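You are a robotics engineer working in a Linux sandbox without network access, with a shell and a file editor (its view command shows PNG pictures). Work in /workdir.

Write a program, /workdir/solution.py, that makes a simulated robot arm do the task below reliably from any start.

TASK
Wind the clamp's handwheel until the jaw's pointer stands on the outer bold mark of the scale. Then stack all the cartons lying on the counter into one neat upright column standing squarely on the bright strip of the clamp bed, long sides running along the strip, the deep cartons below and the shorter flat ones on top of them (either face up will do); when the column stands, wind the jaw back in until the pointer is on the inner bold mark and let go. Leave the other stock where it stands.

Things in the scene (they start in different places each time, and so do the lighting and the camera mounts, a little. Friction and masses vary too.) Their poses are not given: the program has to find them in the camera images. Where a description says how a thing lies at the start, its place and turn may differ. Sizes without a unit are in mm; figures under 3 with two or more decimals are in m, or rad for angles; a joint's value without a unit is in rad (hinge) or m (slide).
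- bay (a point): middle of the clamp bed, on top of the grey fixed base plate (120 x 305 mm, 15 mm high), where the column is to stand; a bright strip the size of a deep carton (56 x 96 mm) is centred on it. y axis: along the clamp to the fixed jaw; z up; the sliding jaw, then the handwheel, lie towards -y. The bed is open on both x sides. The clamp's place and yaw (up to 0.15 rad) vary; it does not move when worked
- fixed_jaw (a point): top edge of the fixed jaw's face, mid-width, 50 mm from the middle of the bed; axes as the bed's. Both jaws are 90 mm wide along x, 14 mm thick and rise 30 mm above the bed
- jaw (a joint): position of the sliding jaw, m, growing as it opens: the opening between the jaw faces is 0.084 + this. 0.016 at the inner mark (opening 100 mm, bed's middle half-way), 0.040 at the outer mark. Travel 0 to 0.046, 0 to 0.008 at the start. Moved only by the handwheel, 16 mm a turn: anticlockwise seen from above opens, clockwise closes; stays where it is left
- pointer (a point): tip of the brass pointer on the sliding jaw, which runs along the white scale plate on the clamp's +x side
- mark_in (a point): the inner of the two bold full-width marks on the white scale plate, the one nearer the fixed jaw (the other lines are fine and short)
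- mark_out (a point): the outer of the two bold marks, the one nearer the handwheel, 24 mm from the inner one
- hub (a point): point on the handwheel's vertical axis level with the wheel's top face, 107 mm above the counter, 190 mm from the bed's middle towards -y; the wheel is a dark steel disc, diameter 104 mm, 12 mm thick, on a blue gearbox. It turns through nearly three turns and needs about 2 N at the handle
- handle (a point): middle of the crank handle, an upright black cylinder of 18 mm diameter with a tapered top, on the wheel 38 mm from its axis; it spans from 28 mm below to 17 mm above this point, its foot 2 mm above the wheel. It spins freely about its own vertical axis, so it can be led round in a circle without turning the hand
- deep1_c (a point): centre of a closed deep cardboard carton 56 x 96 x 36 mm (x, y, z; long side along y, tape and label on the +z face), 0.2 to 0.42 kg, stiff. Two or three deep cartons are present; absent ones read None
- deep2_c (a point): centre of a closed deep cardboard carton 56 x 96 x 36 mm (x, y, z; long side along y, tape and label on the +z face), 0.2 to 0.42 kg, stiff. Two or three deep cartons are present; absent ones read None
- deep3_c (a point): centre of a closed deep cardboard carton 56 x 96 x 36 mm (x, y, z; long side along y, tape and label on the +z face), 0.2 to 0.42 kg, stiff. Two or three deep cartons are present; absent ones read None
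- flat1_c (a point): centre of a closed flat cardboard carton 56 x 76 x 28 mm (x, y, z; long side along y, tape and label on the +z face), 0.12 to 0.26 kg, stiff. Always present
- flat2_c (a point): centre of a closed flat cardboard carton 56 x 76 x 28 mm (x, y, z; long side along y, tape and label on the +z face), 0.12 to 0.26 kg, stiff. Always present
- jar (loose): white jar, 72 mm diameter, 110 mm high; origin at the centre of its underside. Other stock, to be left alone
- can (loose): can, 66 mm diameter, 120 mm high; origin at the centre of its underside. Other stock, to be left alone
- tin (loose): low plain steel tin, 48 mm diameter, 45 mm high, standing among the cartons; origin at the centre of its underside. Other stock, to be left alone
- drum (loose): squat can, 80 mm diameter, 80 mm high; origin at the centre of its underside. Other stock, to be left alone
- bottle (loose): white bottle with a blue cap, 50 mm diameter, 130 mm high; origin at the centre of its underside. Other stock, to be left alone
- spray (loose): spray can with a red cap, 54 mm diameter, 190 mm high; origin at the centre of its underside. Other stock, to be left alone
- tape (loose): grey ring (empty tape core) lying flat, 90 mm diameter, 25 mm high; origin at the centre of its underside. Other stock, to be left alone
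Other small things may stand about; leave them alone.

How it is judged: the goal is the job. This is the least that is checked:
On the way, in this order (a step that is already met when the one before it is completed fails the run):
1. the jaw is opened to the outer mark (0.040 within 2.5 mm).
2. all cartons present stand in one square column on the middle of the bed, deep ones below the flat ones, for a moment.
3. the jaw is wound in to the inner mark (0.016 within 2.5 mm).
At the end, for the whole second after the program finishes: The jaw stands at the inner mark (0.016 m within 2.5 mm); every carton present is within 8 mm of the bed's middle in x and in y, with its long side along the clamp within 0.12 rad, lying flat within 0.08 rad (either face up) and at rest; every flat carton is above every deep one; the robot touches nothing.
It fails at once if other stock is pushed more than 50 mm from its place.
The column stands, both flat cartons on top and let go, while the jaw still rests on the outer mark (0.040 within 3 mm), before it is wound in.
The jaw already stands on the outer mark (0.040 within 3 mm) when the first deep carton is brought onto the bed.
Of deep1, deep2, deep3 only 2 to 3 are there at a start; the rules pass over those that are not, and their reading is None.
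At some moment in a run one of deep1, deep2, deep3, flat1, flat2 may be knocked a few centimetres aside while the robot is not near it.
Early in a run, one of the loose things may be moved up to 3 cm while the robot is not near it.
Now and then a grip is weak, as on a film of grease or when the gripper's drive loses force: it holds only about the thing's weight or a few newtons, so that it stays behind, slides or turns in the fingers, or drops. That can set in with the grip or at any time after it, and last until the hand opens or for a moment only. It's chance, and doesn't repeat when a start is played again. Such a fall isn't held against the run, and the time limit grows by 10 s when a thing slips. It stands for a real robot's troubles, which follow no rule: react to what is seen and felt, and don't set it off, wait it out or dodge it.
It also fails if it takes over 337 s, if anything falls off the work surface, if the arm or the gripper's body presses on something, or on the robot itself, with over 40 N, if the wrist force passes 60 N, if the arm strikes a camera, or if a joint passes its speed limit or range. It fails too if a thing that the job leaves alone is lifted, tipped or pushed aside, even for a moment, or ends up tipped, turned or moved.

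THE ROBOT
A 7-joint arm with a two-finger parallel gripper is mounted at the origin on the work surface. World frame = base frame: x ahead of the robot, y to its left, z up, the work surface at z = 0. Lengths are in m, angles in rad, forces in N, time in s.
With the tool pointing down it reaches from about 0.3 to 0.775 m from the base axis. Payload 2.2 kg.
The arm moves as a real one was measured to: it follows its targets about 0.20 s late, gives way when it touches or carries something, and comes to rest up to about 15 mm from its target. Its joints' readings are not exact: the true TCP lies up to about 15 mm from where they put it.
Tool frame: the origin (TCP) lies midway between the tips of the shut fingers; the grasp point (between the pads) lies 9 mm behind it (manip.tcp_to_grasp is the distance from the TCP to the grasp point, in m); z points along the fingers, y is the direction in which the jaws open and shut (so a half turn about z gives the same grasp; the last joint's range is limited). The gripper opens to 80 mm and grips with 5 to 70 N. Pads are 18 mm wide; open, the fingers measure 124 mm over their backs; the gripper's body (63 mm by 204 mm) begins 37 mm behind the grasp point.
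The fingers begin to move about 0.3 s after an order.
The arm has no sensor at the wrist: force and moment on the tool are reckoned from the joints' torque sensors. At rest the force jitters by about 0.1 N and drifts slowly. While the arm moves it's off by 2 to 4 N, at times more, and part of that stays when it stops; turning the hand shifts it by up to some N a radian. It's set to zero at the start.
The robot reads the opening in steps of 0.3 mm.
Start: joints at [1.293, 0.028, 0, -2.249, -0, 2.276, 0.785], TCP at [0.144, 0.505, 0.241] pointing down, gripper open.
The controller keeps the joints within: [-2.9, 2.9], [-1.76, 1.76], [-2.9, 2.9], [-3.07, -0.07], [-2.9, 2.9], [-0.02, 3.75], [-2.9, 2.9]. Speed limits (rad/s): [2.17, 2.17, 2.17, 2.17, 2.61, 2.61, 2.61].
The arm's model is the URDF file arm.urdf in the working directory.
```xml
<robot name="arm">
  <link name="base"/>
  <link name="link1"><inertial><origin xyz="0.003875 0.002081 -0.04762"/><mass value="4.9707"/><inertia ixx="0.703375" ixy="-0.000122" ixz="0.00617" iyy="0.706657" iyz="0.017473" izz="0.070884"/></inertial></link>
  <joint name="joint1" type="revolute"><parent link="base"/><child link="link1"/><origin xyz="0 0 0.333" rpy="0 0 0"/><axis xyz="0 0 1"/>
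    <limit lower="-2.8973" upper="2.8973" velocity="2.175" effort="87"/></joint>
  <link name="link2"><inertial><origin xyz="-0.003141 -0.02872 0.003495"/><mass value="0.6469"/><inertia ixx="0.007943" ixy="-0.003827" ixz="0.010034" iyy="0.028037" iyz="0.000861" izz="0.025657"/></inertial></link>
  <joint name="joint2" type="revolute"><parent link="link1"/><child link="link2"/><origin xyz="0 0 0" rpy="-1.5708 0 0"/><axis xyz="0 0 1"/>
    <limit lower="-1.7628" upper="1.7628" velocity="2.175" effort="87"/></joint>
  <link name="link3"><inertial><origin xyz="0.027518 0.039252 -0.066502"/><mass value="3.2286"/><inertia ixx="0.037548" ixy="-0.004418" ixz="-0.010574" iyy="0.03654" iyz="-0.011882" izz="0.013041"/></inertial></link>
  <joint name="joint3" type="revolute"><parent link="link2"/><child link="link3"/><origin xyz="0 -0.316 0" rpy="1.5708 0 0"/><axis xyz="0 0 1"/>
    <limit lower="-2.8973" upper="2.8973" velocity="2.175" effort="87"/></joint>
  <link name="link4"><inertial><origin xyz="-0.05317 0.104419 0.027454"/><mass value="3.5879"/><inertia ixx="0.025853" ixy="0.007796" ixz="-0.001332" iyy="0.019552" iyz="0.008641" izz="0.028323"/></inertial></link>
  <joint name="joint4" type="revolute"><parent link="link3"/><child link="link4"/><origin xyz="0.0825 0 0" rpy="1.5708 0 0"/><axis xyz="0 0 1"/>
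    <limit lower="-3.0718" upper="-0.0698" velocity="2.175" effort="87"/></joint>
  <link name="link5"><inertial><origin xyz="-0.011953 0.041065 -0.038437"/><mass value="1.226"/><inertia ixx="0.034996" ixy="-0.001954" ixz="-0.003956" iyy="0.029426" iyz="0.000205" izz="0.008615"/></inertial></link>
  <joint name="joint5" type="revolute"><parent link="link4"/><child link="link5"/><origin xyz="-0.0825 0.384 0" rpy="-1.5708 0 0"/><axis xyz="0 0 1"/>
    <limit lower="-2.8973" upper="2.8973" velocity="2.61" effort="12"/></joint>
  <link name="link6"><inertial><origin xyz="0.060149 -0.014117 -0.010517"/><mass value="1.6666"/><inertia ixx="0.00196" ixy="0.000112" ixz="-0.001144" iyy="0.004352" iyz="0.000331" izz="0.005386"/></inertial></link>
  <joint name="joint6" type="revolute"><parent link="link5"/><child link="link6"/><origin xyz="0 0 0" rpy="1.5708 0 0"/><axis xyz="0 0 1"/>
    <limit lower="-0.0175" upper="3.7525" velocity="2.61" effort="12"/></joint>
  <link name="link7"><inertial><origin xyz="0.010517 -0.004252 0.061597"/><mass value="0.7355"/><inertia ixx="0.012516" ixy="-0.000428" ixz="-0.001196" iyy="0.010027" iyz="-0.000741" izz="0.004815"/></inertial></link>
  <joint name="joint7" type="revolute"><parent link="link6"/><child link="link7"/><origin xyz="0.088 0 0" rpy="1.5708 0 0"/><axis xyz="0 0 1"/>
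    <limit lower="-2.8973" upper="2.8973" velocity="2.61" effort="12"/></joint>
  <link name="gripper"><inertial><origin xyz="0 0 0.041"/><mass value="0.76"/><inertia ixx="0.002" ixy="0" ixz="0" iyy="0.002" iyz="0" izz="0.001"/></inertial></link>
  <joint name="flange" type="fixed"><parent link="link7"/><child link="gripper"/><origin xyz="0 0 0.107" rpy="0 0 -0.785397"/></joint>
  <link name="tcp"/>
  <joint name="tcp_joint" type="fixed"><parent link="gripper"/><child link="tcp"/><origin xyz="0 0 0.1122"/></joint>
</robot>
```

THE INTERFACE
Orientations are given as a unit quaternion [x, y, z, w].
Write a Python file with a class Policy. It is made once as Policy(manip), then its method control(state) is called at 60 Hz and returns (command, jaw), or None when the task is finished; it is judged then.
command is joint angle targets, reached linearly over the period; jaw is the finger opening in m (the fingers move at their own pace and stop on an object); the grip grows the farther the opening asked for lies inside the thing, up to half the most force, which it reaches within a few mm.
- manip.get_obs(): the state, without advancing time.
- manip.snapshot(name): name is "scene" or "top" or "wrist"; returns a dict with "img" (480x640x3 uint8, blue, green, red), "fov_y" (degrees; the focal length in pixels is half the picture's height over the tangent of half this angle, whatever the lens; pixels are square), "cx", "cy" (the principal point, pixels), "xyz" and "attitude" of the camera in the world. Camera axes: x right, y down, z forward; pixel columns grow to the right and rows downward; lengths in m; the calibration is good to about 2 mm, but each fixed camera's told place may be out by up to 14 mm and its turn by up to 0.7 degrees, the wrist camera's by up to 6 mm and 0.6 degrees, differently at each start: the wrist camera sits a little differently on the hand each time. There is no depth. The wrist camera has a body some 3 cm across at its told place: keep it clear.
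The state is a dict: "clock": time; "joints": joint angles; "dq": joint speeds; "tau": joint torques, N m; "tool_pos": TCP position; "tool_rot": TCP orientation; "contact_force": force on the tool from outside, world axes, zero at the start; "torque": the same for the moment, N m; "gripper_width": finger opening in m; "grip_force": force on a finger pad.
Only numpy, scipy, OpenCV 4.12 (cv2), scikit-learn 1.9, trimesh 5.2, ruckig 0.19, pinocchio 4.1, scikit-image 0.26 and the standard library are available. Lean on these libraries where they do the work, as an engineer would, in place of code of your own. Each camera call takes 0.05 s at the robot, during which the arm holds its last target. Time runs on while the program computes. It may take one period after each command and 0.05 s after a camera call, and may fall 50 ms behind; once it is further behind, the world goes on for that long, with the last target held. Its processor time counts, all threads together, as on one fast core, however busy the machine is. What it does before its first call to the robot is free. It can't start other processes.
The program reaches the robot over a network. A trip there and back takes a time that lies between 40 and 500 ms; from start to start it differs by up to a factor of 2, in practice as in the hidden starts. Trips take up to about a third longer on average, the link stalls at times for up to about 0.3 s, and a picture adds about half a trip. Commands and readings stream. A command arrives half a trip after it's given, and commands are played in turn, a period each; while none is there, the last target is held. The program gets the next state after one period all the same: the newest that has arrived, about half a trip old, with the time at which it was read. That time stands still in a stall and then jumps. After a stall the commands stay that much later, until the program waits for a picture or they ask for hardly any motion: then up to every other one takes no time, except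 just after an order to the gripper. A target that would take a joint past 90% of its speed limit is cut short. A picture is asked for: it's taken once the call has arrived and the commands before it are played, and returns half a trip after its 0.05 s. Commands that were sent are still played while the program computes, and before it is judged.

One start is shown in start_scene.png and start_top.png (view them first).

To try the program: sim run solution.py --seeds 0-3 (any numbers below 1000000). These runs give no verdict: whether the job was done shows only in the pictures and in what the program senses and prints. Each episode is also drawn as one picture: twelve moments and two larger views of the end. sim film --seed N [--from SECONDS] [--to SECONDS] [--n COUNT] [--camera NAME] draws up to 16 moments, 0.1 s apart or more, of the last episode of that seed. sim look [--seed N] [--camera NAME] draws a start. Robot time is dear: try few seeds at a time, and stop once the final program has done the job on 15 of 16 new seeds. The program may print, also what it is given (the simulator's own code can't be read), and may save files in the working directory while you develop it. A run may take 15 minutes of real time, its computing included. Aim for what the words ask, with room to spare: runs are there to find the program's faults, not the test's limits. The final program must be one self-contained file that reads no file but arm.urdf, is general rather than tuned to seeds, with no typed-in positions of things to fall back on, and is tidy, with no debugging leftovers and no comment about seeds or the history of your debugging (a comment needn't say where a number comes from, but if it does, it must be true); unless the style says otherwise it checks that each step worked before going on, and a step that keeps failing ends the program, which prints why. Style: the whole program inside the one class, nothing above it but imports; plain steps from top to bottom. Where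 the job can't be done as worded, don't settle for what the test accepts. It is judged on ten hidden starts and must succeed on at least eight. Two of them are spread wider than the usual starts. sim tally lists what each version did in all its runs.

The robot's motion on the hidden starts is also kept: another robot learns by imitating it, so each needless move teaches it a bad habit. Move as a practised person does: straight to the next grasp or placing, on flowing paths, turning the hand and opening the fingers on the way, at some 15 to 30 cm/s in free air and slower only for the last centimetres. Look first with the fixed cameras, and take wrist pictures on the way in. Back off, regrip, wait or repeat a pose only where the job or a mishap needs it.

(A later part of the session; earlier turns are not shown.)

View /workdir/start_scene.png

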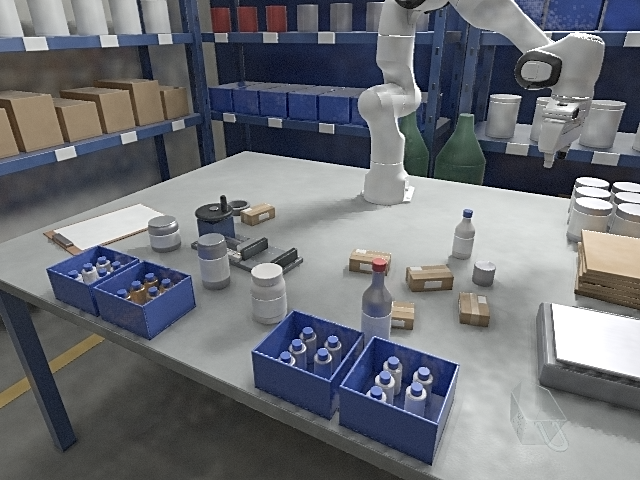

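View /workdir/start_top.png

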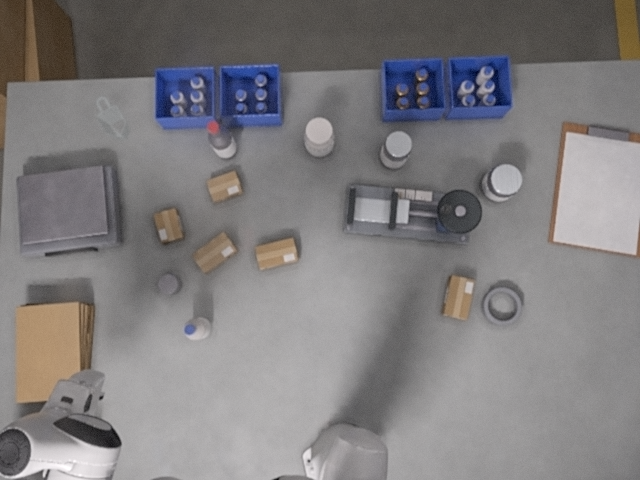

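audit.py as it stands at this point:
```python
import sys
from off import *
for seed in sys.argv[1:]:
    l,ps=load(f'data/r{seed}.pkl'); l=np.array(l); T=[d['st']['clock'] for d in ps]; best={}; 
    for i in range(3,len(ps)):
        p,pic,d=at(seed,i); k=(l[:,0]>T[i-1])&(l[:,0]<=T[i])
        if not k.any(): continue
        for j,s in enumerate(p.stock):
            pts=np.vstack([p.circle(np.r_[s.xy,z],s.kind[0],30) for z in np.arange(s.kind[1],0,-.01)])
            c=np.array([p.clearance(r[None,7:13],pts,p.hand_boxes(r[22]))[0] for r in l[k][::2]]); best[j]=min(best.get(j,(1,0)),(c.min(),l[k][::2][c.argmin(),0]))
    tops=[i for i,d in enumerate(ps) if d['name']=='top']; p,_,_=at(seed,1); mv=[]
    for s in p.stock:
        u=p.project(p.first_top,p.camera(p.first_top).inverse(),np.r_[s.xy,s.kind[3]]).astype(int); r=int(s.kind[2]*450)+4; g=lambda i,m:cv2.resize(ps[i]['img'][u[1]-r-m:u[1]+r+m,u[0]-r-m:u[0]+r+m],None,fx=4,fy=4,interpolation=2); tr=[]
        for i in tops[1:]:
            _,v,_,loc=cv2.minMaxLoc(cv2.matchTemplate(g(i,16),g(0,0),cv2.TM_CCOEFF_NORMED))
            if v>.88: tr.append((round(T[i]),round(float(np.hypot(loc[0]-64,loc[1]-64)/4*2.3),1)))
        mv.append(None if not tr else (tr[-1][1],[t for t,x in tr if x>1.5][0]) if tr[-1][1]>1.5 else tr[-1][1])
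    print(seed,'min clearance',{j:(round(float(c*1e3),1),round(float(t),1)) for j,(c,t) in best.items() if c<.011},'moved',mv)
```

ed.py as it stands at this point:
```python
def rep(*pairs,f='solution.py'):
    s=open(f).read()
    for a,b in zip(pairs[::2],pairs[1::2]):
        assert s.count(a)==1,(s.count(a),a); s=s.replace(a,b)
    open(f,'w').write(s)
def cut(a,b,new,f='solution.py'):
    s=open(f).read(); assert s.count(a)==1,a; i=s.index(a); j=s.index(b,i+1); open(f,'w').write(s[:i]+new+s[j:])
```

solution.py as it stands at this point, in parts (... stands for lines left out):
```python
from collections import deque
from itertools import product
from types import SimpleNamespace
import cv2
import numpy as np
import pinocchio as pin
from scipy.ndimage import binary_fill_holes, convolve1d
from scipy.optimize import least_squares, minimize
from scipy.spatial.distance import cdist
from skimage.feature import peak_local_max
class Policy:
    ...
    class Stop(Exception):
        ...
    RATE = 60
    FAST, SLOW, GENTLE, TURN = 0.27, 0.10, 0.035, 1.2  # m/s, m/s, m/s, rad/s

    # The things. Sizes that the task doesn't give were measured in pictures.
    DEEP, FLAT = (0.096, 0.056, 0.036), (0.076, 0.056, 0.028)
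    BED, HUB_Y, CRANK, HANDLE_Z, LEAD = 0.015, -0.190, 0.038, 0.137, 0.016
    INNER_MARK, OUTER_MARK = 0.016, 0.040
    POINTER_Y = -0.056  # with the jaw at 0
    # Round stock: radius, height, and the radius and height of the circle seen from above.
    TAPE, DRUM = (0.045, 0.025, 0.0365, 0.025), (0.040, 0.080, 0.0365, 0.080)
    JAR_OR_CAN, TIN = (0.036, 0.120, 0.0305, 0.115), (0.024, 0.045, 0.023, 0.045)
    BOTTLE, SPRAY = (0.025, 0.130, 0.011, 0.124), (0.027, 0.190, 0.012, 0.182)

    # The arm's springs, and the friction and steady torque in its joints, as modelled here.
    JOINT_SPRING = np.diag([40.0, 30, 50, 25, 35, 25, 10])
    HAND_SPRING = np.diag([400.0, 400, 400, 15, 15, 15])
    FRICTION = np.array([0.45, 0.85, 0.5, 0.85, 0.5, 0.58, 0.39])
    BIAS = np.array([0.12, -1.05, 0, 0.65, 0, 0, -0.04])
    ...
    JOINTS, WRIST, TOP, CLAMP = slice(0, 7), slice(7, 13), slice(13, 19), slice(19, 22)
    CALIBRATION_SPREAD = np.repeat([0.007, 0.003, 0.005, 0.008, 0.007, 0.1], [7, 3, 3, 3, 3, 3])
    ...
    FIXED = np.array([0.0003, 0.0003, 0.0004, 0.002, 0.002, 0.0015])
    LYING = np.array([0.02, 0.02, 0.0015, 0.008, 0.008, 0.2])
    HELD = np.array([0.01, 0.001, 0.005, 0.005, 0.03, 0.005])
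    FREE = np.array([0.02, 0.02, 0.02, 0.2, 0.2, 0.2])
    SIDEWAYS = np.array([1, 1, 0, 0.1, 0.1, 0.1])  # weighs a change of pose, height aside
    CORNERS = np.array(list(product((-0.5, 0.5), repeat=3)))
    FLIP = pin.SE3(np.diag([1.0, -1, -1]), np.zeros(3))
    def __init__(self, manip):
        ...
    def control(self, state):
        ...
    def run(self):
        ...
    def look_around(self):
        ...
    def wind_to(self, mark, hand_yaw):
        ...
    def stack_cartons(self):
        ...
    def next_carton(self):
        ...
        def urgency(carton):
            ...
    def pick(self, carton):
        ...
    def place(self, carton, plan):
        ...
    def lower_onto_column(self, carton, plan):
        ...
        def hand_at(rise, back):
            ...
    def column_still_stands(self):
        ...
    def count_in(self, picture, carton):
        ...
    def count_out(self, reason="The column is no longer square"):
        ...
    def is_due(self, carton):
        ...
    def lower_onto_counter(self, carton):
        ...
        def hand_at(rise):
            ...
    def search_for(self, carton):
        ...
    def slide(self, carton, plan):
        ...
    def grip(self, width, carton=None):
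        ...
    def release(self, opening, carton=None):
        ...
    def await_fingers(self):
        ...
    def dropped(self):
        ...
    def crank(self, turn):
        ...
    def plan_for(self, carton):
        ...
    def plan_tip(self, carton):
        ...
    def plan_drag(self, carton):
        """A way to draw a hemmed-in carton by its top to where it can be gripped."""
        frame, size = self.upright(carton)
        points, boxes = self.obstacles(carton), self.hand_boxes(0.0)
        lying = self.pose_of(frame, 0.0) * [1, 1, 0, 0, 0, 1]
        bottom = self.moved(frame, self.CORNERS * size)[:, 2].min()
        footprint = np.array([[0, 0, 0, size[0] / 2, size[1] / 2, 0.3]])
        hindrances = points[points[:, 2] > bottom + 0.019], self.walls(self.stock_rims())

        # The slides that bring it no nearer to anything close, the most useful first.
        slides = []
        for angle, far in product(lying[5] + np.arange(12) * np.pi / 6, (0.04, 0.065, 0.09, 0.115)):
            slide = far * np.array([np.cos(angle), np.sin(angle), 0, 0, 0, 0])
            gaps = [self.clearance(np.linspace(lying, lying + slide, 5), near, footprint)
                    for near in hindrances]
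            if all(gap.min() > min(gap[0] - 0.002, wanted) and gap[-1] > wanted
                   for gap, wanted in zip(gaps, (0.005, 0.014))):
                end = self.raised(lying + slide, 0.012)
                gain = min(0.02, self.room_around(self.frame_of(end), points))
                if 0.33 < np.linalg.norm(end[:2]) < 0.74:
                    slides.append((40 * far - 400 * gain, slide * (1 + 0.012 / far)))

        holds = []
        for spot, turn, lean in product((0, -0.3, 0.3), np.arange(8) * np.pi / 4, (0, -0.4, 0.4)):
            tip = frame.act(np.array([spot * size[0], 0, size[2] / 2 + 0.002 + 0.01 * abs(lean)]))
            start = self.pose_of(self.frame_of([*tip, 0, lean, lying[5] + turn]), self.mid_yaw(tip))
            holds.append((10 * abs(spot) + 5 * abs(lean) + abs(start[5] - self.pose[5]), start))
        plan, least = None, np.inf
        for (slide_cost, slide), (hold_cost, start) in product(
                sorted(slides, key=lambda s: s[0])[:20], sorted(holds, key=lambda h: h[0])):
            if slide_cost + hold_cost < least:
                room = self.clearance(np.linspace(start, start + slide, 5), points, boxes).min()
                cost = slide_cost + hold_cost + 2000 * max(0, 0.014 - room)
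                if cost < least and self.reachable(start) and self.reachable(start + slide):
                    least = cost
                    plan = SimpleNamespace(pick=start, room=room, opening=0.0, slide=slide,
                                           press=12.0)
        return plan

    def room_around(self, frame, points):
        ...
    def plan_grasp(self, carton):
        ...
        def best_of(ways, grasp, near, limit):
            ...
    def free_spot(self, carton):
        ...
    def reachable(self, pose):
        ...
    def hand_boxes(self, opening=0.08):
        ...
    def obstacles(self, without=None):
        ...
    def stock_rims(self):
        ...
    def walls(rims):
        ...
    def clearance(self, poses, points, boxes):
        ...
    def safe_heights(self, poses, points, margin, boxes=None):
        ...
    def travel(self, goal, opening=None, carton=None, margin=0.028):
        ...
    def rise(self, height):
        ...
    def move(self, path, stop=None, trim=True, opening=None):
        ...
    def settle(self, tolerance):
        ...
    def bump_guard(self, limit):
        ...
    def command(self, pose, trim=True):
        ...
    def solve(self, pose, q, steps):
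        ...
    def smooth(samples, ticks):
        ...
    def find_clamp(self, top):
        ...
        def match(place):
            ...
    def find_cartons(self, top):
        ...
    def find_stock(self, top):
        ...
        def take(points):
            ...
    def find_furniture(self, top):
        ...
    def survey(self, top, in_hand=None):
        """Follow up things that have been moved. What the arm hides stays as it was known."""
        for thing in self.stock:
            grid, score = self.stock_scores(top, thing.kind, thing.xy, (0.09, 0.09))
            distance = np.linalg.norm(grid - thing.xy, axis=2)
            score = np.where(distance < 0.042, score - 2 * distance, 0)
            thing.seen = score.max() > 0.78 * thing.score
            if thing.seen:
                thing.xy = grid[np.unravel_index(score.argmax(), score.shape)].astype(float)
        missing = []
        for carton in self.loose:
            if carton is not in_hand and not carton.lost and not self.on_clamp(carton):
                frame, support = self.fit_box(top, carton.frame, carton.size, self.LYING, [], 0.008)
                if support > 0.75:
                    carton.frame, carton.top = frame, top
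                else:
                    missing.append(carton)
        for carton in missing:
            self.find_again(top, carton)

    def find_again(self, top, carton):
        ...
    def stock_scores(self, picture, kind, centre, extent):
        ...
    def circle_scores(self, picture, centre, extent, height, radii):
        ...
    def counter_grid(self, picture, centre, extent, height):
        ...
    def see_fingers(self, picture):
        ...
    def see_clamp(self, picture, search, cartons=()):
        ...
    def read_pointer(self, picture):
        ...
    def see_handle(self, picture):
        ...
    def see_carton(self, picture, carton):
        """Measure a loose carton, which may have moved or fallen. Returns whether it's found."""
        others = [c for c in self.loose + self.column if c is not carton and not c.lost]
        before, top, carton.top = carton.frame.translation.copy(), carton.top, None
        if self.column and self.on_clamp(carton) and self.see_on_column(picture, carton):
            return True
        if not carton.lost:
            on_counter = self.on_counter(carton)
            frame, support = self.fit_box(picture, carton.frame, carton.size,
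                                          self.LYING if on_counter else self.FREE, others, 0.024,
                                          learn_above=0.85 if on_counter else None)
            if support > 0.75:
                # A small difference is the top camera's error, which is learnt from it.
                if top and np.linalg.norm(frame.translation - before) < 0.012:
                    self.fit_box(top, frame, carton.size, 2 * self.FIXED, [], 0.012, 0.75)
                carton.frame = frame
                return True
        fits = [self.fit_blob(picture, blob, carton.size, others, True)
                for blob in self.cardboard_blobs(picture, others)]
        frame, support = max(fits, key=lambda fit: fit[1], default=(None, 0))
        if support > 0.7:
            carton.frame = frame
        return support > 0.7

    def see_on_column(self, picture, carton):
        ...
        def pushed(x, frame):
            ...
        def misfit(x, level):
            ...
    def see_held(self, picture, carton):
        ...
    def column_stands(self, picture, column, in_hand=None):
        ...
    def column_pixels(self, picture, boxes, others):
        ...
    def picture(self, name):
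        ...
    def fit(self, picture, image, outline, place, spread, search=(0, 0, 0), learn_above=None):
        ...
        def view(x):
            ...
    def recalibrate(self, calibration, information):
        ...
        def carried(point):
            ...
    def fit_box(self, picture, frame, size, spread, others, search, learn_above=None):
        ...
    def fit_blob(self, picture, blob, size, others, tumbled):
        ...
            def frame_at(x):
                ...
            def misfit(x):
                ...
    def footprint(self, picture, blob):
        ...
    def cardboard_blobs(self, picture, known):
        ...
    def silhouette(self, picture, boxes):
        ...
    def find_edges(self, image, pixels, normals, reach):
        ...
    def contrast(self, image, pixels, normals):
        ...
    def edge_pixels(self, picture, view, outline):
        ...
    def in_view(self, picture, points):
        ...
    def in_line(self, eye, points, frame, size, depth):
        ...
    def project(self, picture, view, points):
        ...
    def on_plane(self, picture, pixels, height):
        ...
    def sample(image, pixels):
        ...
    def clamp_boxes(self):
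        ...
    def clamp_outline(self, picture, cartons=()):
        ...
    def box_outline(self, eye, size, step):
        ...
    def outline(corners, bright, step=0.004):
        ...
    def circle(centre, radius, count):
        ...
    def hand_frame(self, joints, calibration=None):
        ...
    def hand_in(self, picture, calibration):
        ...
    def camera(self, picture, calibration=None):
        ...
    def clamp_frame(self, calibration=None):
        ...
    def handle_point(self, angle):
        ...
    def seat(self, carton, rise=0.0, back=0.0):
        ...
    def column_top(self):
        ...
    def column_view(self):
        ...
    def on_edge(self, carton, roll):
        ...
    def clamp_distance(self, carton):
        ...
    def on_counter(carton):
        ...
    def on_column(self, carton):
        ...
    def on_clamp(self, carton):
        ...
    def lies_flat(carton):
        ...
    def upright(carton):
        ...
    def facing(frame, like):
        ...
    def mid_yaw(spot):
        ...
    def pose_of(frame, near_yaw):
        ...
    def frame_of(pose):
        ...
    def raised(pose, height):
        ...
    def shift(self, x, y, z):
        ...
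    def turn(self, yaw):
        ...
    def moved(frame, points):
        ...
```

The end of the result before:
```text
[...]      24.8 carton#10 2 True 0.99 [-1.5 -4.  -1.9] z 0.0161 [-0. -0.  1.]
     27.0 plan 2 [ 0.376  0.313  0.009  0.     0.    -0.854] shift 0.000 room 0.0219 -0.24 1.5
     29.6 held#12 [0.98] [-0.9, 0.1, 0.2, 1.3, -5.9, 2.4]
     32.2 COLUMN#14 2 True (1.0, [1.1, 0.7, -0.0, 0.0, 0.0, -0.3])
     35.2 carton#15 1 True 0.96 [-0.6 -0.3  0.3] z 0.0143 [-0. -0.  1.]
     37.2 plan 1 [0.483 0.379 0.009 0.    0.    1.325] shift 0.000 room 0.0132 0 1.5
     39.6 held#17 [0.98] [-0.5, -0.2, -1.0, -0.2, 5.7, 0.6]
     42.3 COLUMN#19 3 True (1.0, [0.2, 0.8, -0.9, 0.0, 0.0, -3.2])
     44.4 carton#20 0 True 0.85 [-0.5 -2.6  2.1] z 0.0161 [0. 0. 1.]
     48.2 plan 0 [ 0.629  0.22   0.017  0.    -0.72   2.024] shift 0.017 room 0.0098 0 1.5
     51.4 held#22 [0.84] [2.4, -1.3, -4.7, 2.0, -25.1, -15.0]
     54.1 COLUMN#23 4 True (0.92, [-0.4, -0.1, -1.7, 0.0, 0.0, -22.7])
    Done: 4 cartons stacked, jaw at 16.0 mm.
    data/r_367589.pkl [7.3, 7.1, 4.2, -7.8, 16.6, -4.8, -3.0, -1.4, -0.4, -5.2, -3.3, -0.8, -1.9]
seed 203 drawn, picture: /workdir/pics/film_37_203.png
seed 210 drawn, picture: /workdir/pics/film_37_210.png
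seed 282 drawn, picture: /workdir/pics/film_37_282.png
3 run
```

```bash
cd /workdir && export OMP_NUM_THREADS=1; python audit.py 210 282 203; sim tally | tail -4; cat show.py; python show.py 210 5 19 21 33 16 28
```

View /workdir/m0.png

View /workdir/pics/film_37_210.png

```text
210 min clearance {} moved [0.0, 0.0, 0.0, 0.0, 0.6, 0.0, 0.0]
282 min clearance {1: (5.1, 36.6), 6: (8.4, 36.9)} moved [0.0, 0.0, 0.0, 0.0, 0.0, 0.0, 0.0]
203 min clearance {0: (4.3, 49.0), 4: (6.8, 21.9)} moved [0.6, 0.6, 0.0, 0.0, 0.8, 1.1, None]
version 9, dev.py: 1 runs, on seeds 20; peak wrist force 16 N, highest fall 62 mm, largest shift of a thing to be left alone 0 mm
version 10, dev.py: 1 runs, on seeds 23; peak wrist force 10 N, highest fall 15 mm, largest shift of a thing to be left alone 0 mm
version 11, dev.py: 3 runs, on seeds 203,210,282; peak wrist force 15 N, highest fall 11 mm, largest shift of a thing to be left alone 0 mm
The program as it stands hasn't run.
import sys
from u import *
l,ps=load(f'data/r{sys.argv[1]}.pkl'); l=np.array(l)
if sys.argv[2]=='t':
    k=(l[:,0]>float(sys.argv[3]))&(l[:,0]<float(sys.argv[4])); l=l[k]; t=l[:,0]; e=l[:,7:13]-l[:,1:7]
    plot([('z',t,[l[:,3],l[:,9]]),('xy',t,l[:,[1,2,7,8]].T),('err',t,np.clip(e[:,:3],-.008,.008).T),('rot',t,np.clip(e[:,3:],-.04,.04).T),('trim',t,l[:,13:16].T),('trimr',t,l[:,16:19].T),('F',t,l[:,19:22].T),('w',t,[l[:,22],l[:,23]/1000])])
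else:
    o=[]
    for i in map(int,sys.argv[2:]):
        a=ps[i]['img'].copy()
        fs=ps[i]['fits']; fs=fs if len(fs)<7 else sorted(fs,key=lambda f:-f[1])[:6]
        for u,s in fs:
            for x in np.clip(u,-9,999): cv2.circle(a,tuple(np.round(x).astype(int)),1 if ps[i]['name']=='wrist' else 0,(0,255,0) if s>.7 else (0,0,255))
        cv2.putText(a,f"{i} t={ps[i]['st']['clock']:.1f}",(5,20),0,.6,(0,255,255)); o.append(a)
    while len(o)%3: o.append(o[0]*0)
    cv2.imwrite('m0.png',np.vstack([np.hstack(o[r:r+3]) for r in range(0,len(o),3)]))
```

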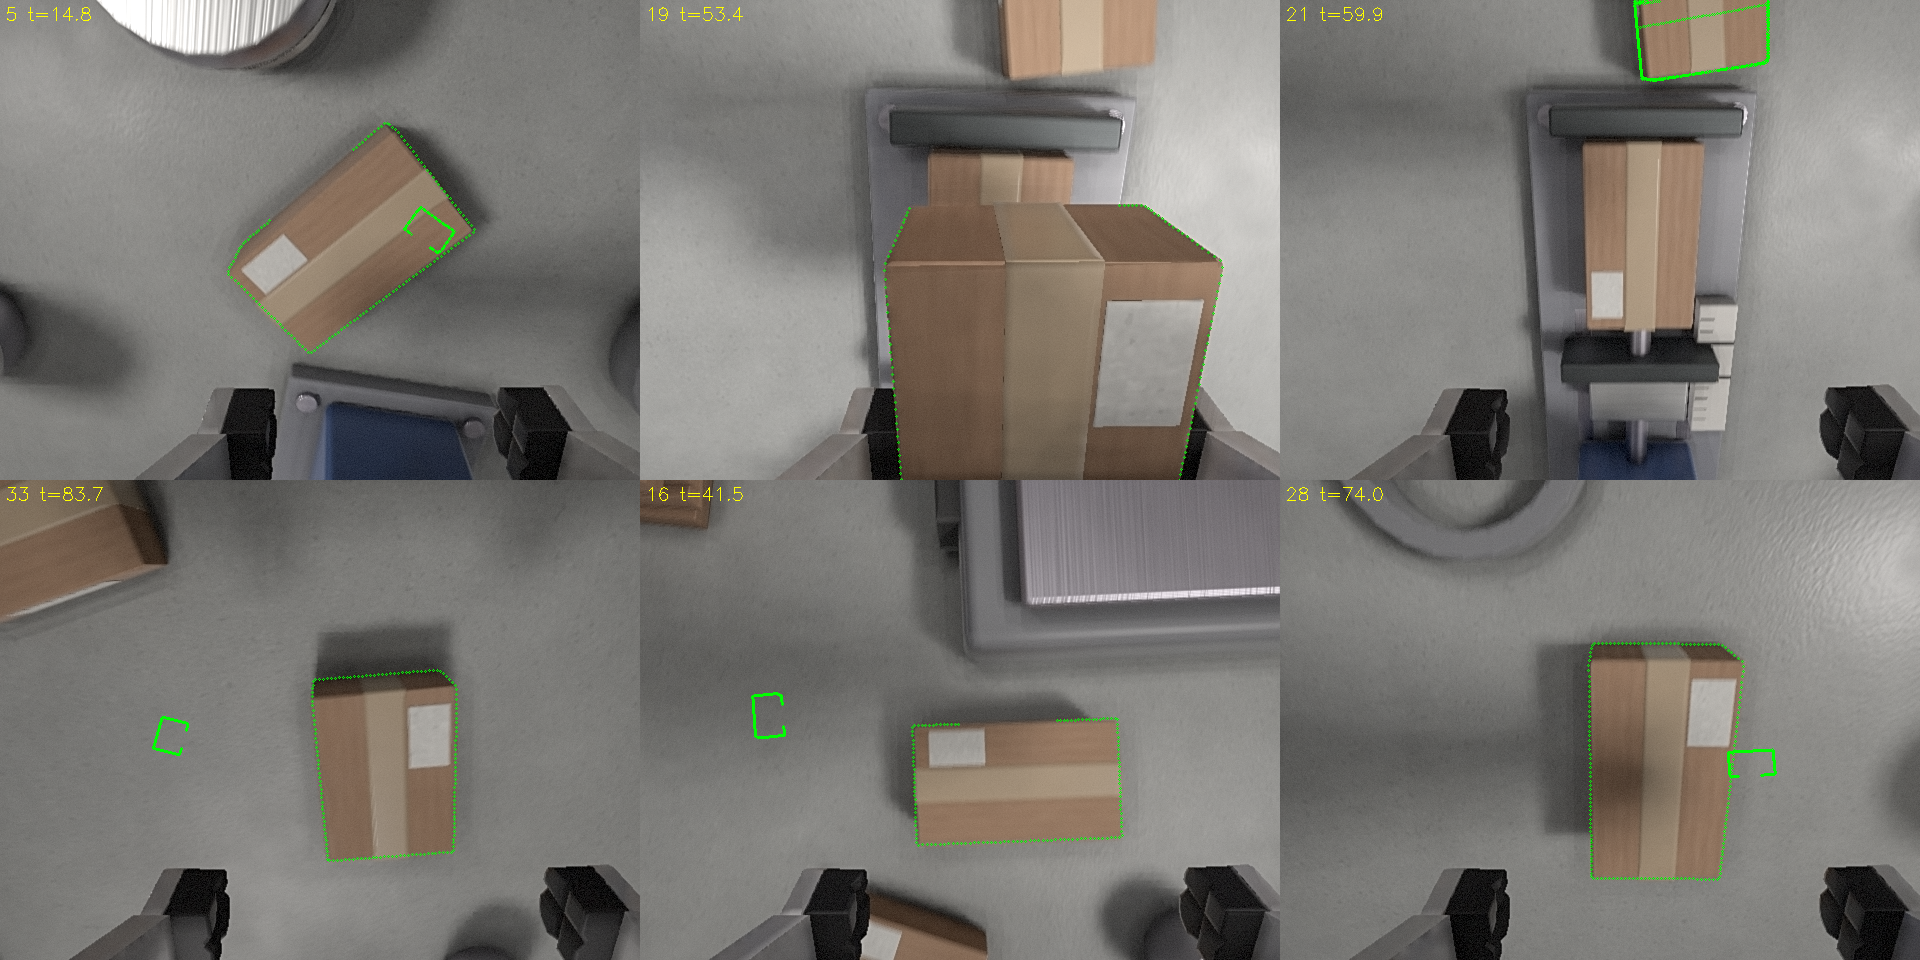

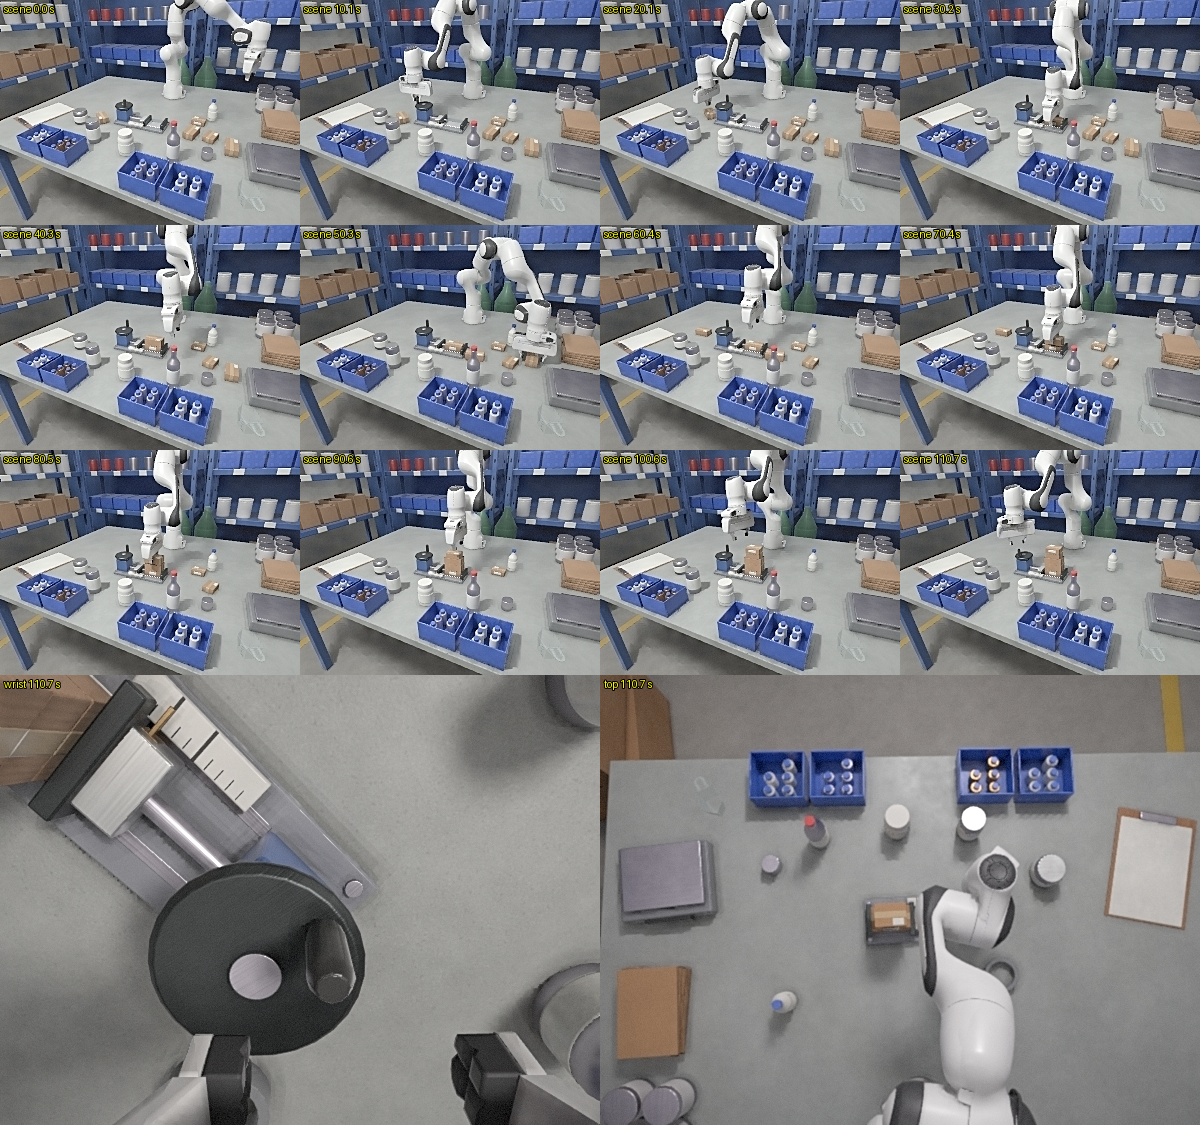

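```bash
cd /workdir && export OMP_NUM_THREADS=1; python - <<'E'
from ed import *
rep('''            if support > 0.75:
                # A small''','''            if support > 0.68:
                # A small''',
"        footprint = np.array([[0, 0, 0, size[0] / 2, size[1] / 2, 0.3]])","        prism = np.array([[0, 0, 0, size[0] / 2, size[1] / 2, 0.3]])","near, footprint)","near, prism)",
"    # Round stock: radius, height, and the radius and height of the circle seen from above.\n","    # Round stock: the radius and height to keep clear of, and those of the circle seen from above.\n")
E
awk 'length>100' solution.py; python -m pyflakes solution.py; for n in $(grep -oP "(?<=def )\w+" solution.py) $(grep -oP "\b[A-Z_]{3,}\b" solution.py | sort -u); do [ $(grep -cw $n solution.py) -lt 2 ] && echo single $n; done; grep -niE "seed|debug|todo" solution.py; sim run solution.py --seeds 1000-1003
```

```text
single __init__
single control
single BORDER_REPLICATE
single CHAIN_APPROX_NONE
single INTER_LINEAR
single MORPH_CLOSE
seed 1000: ran (124.6 s, 0.74 s of it while the program computed)
  peaks (forces smoothed over 0.04 s; joint_speed as a share of its limit): {'wrist_N': 12.28, 'joint_speed': 0.65}
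  printed:
    A carton slipped out of the fingers.
    The column is no longer square; its top carton has to come off.
    The column is no longer square; its top carton has to come off.
    The column is no longer square; its top carton has to come off.
    Done: 5 cartons stacked, jaw at 16.3 mm.
seed 1001: ran (62.65 s, 0.62 s of it while the program computed)
  peaks (forces smoothed over 0.04 s; joint_speed as a share of its limit): {'wrist_N': 10.38, 'joint_speed': 0.35}
  printed:
    Done: 4 cartons stacked, jaw at 16.2 mm.
seed 1002: ran (105.76 s, 1.77 s of it while the program computed)
  peaks (forces smoothed over 0.04 s; joint_speed as a share of its limit): {'wrist_N': 12.55, 'joint_speed': 0.59}
  printed:
    A carton can't be gripped as it lies; shifting it with the fingertips.
    The column is no longer square; its top carton has to come off.
    Done: 5 cartons stacked, jaw at 15.8 mm.
seed 1003: ran (66.38 s, 0.63 s of it while the program computed)
  peaks (forces smoothed over 0.04 s; joint_speed as a share of its limit): {'wrist_N': 10.48, 'joint_speed': 0.65}
  printed:
    Done: 4 cartons stacked, jaw at 16.2 mm.
seed 1000 drawn, picture: /workdir/pics/film_41_1000.png
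seed 1001 drawn, picture: /workdir/pics/film_41_1001.png
seed 1002 drawn, picture: /workdir/pics/film_41_1002.png
seed 1003 drawn, picture: /workdir/pics/film_41_1003.png
4 run
```

View /workdir/pics/film_41_1000.png

View /workdir/pics/film_41_1002.png

```bash
cd /workdir && sim tally | tail -2; sim film --seed 1000 --from 45 --to 95 --n 16 --camera wrist
```

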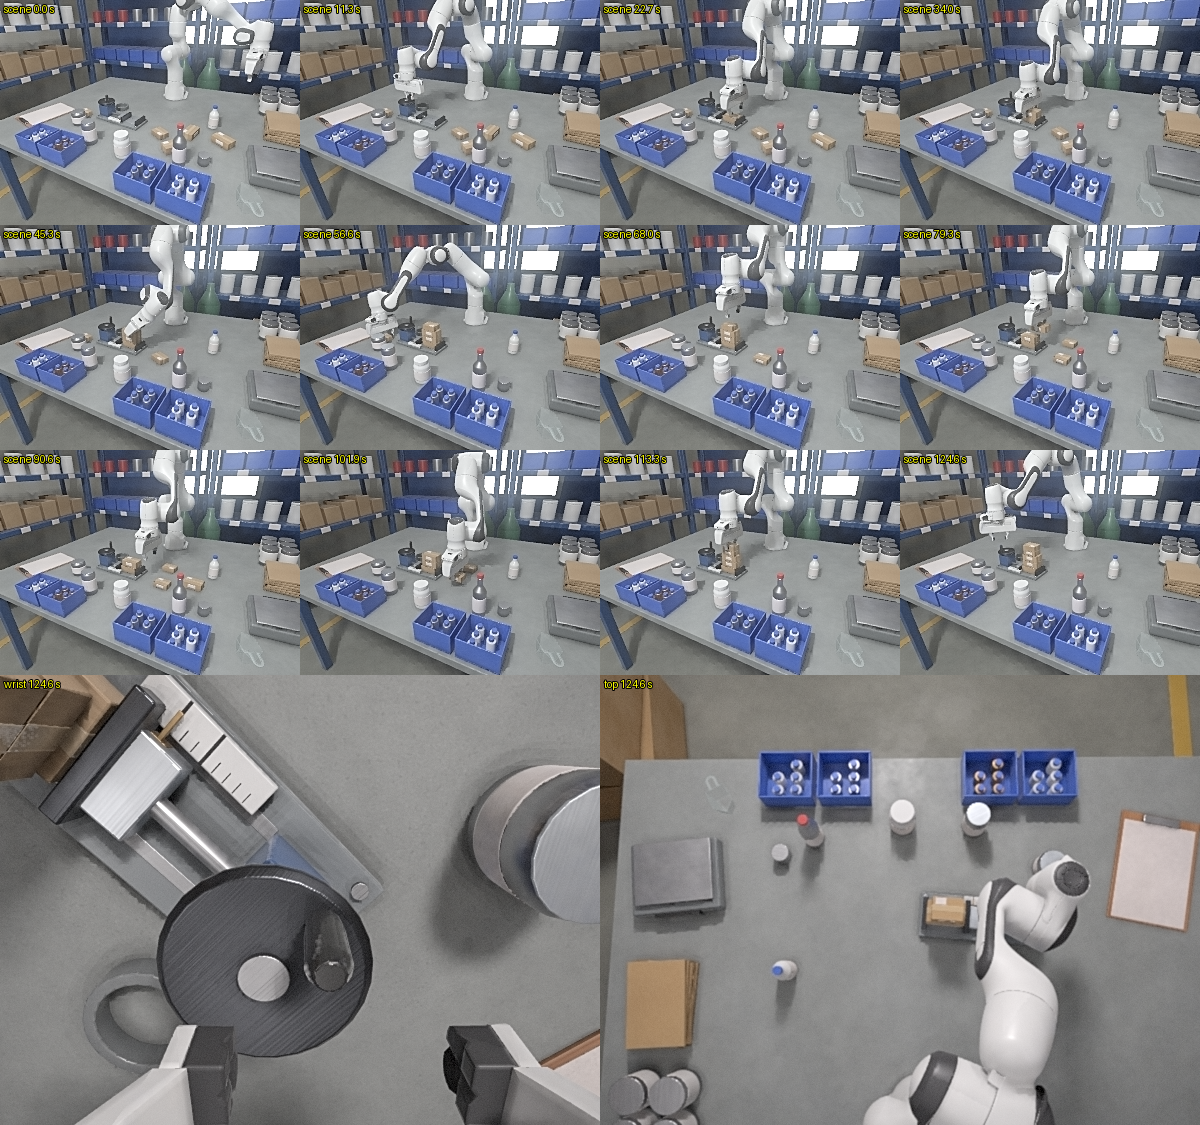

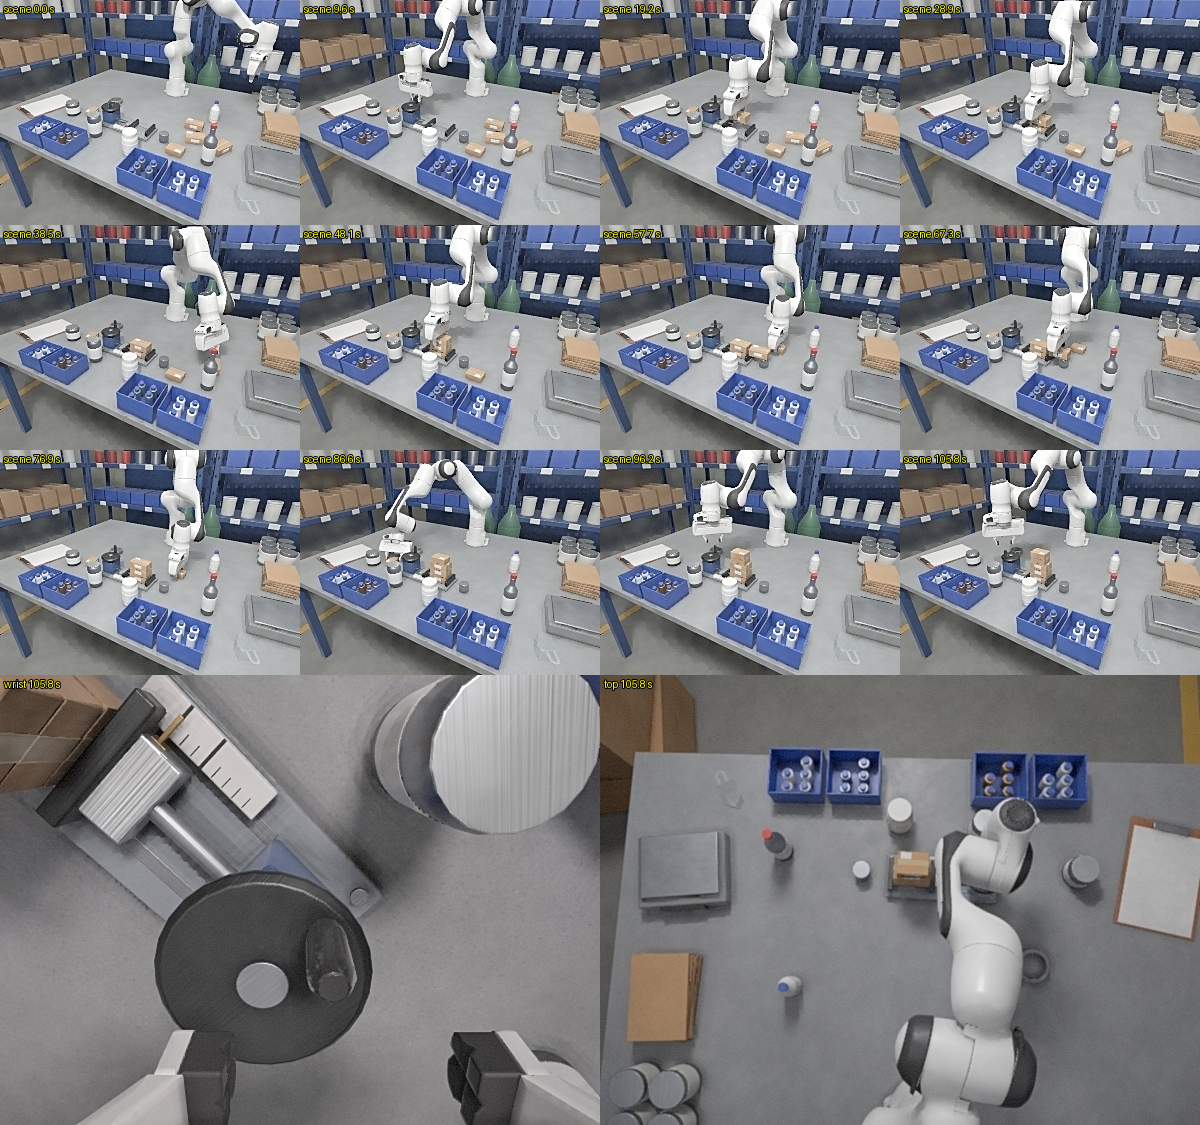

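```text
version 11, dev.py: 3 runs, on seeds 203,210,282; peak wrist force 15 N, highest fall 11 mm, largest shift of a thing to be left alone 0 mm
version 12, solution.py as it stands: 4 runs, on seeds 1000-1003; peak wrist force 13 N, highest fall 9 mm, largest shift of a thing to be left alone 1 mm
picture: /workdir/pics/part_2_1000.png
```

View /workdir/pics/part_2_1000.png

```bash
cd /workdir && cp $(sim film --seed 1002 --from 50 --to 72 --n 16 --camera wrist | sed 's/picture: //') m.png; cp $(sim film --seed 1000 --from 84 --to 124 --n 16 --camera wrist | sed 's/picture: //') m0.png
```

View /workdir/m.png

View /workdir/m0.png

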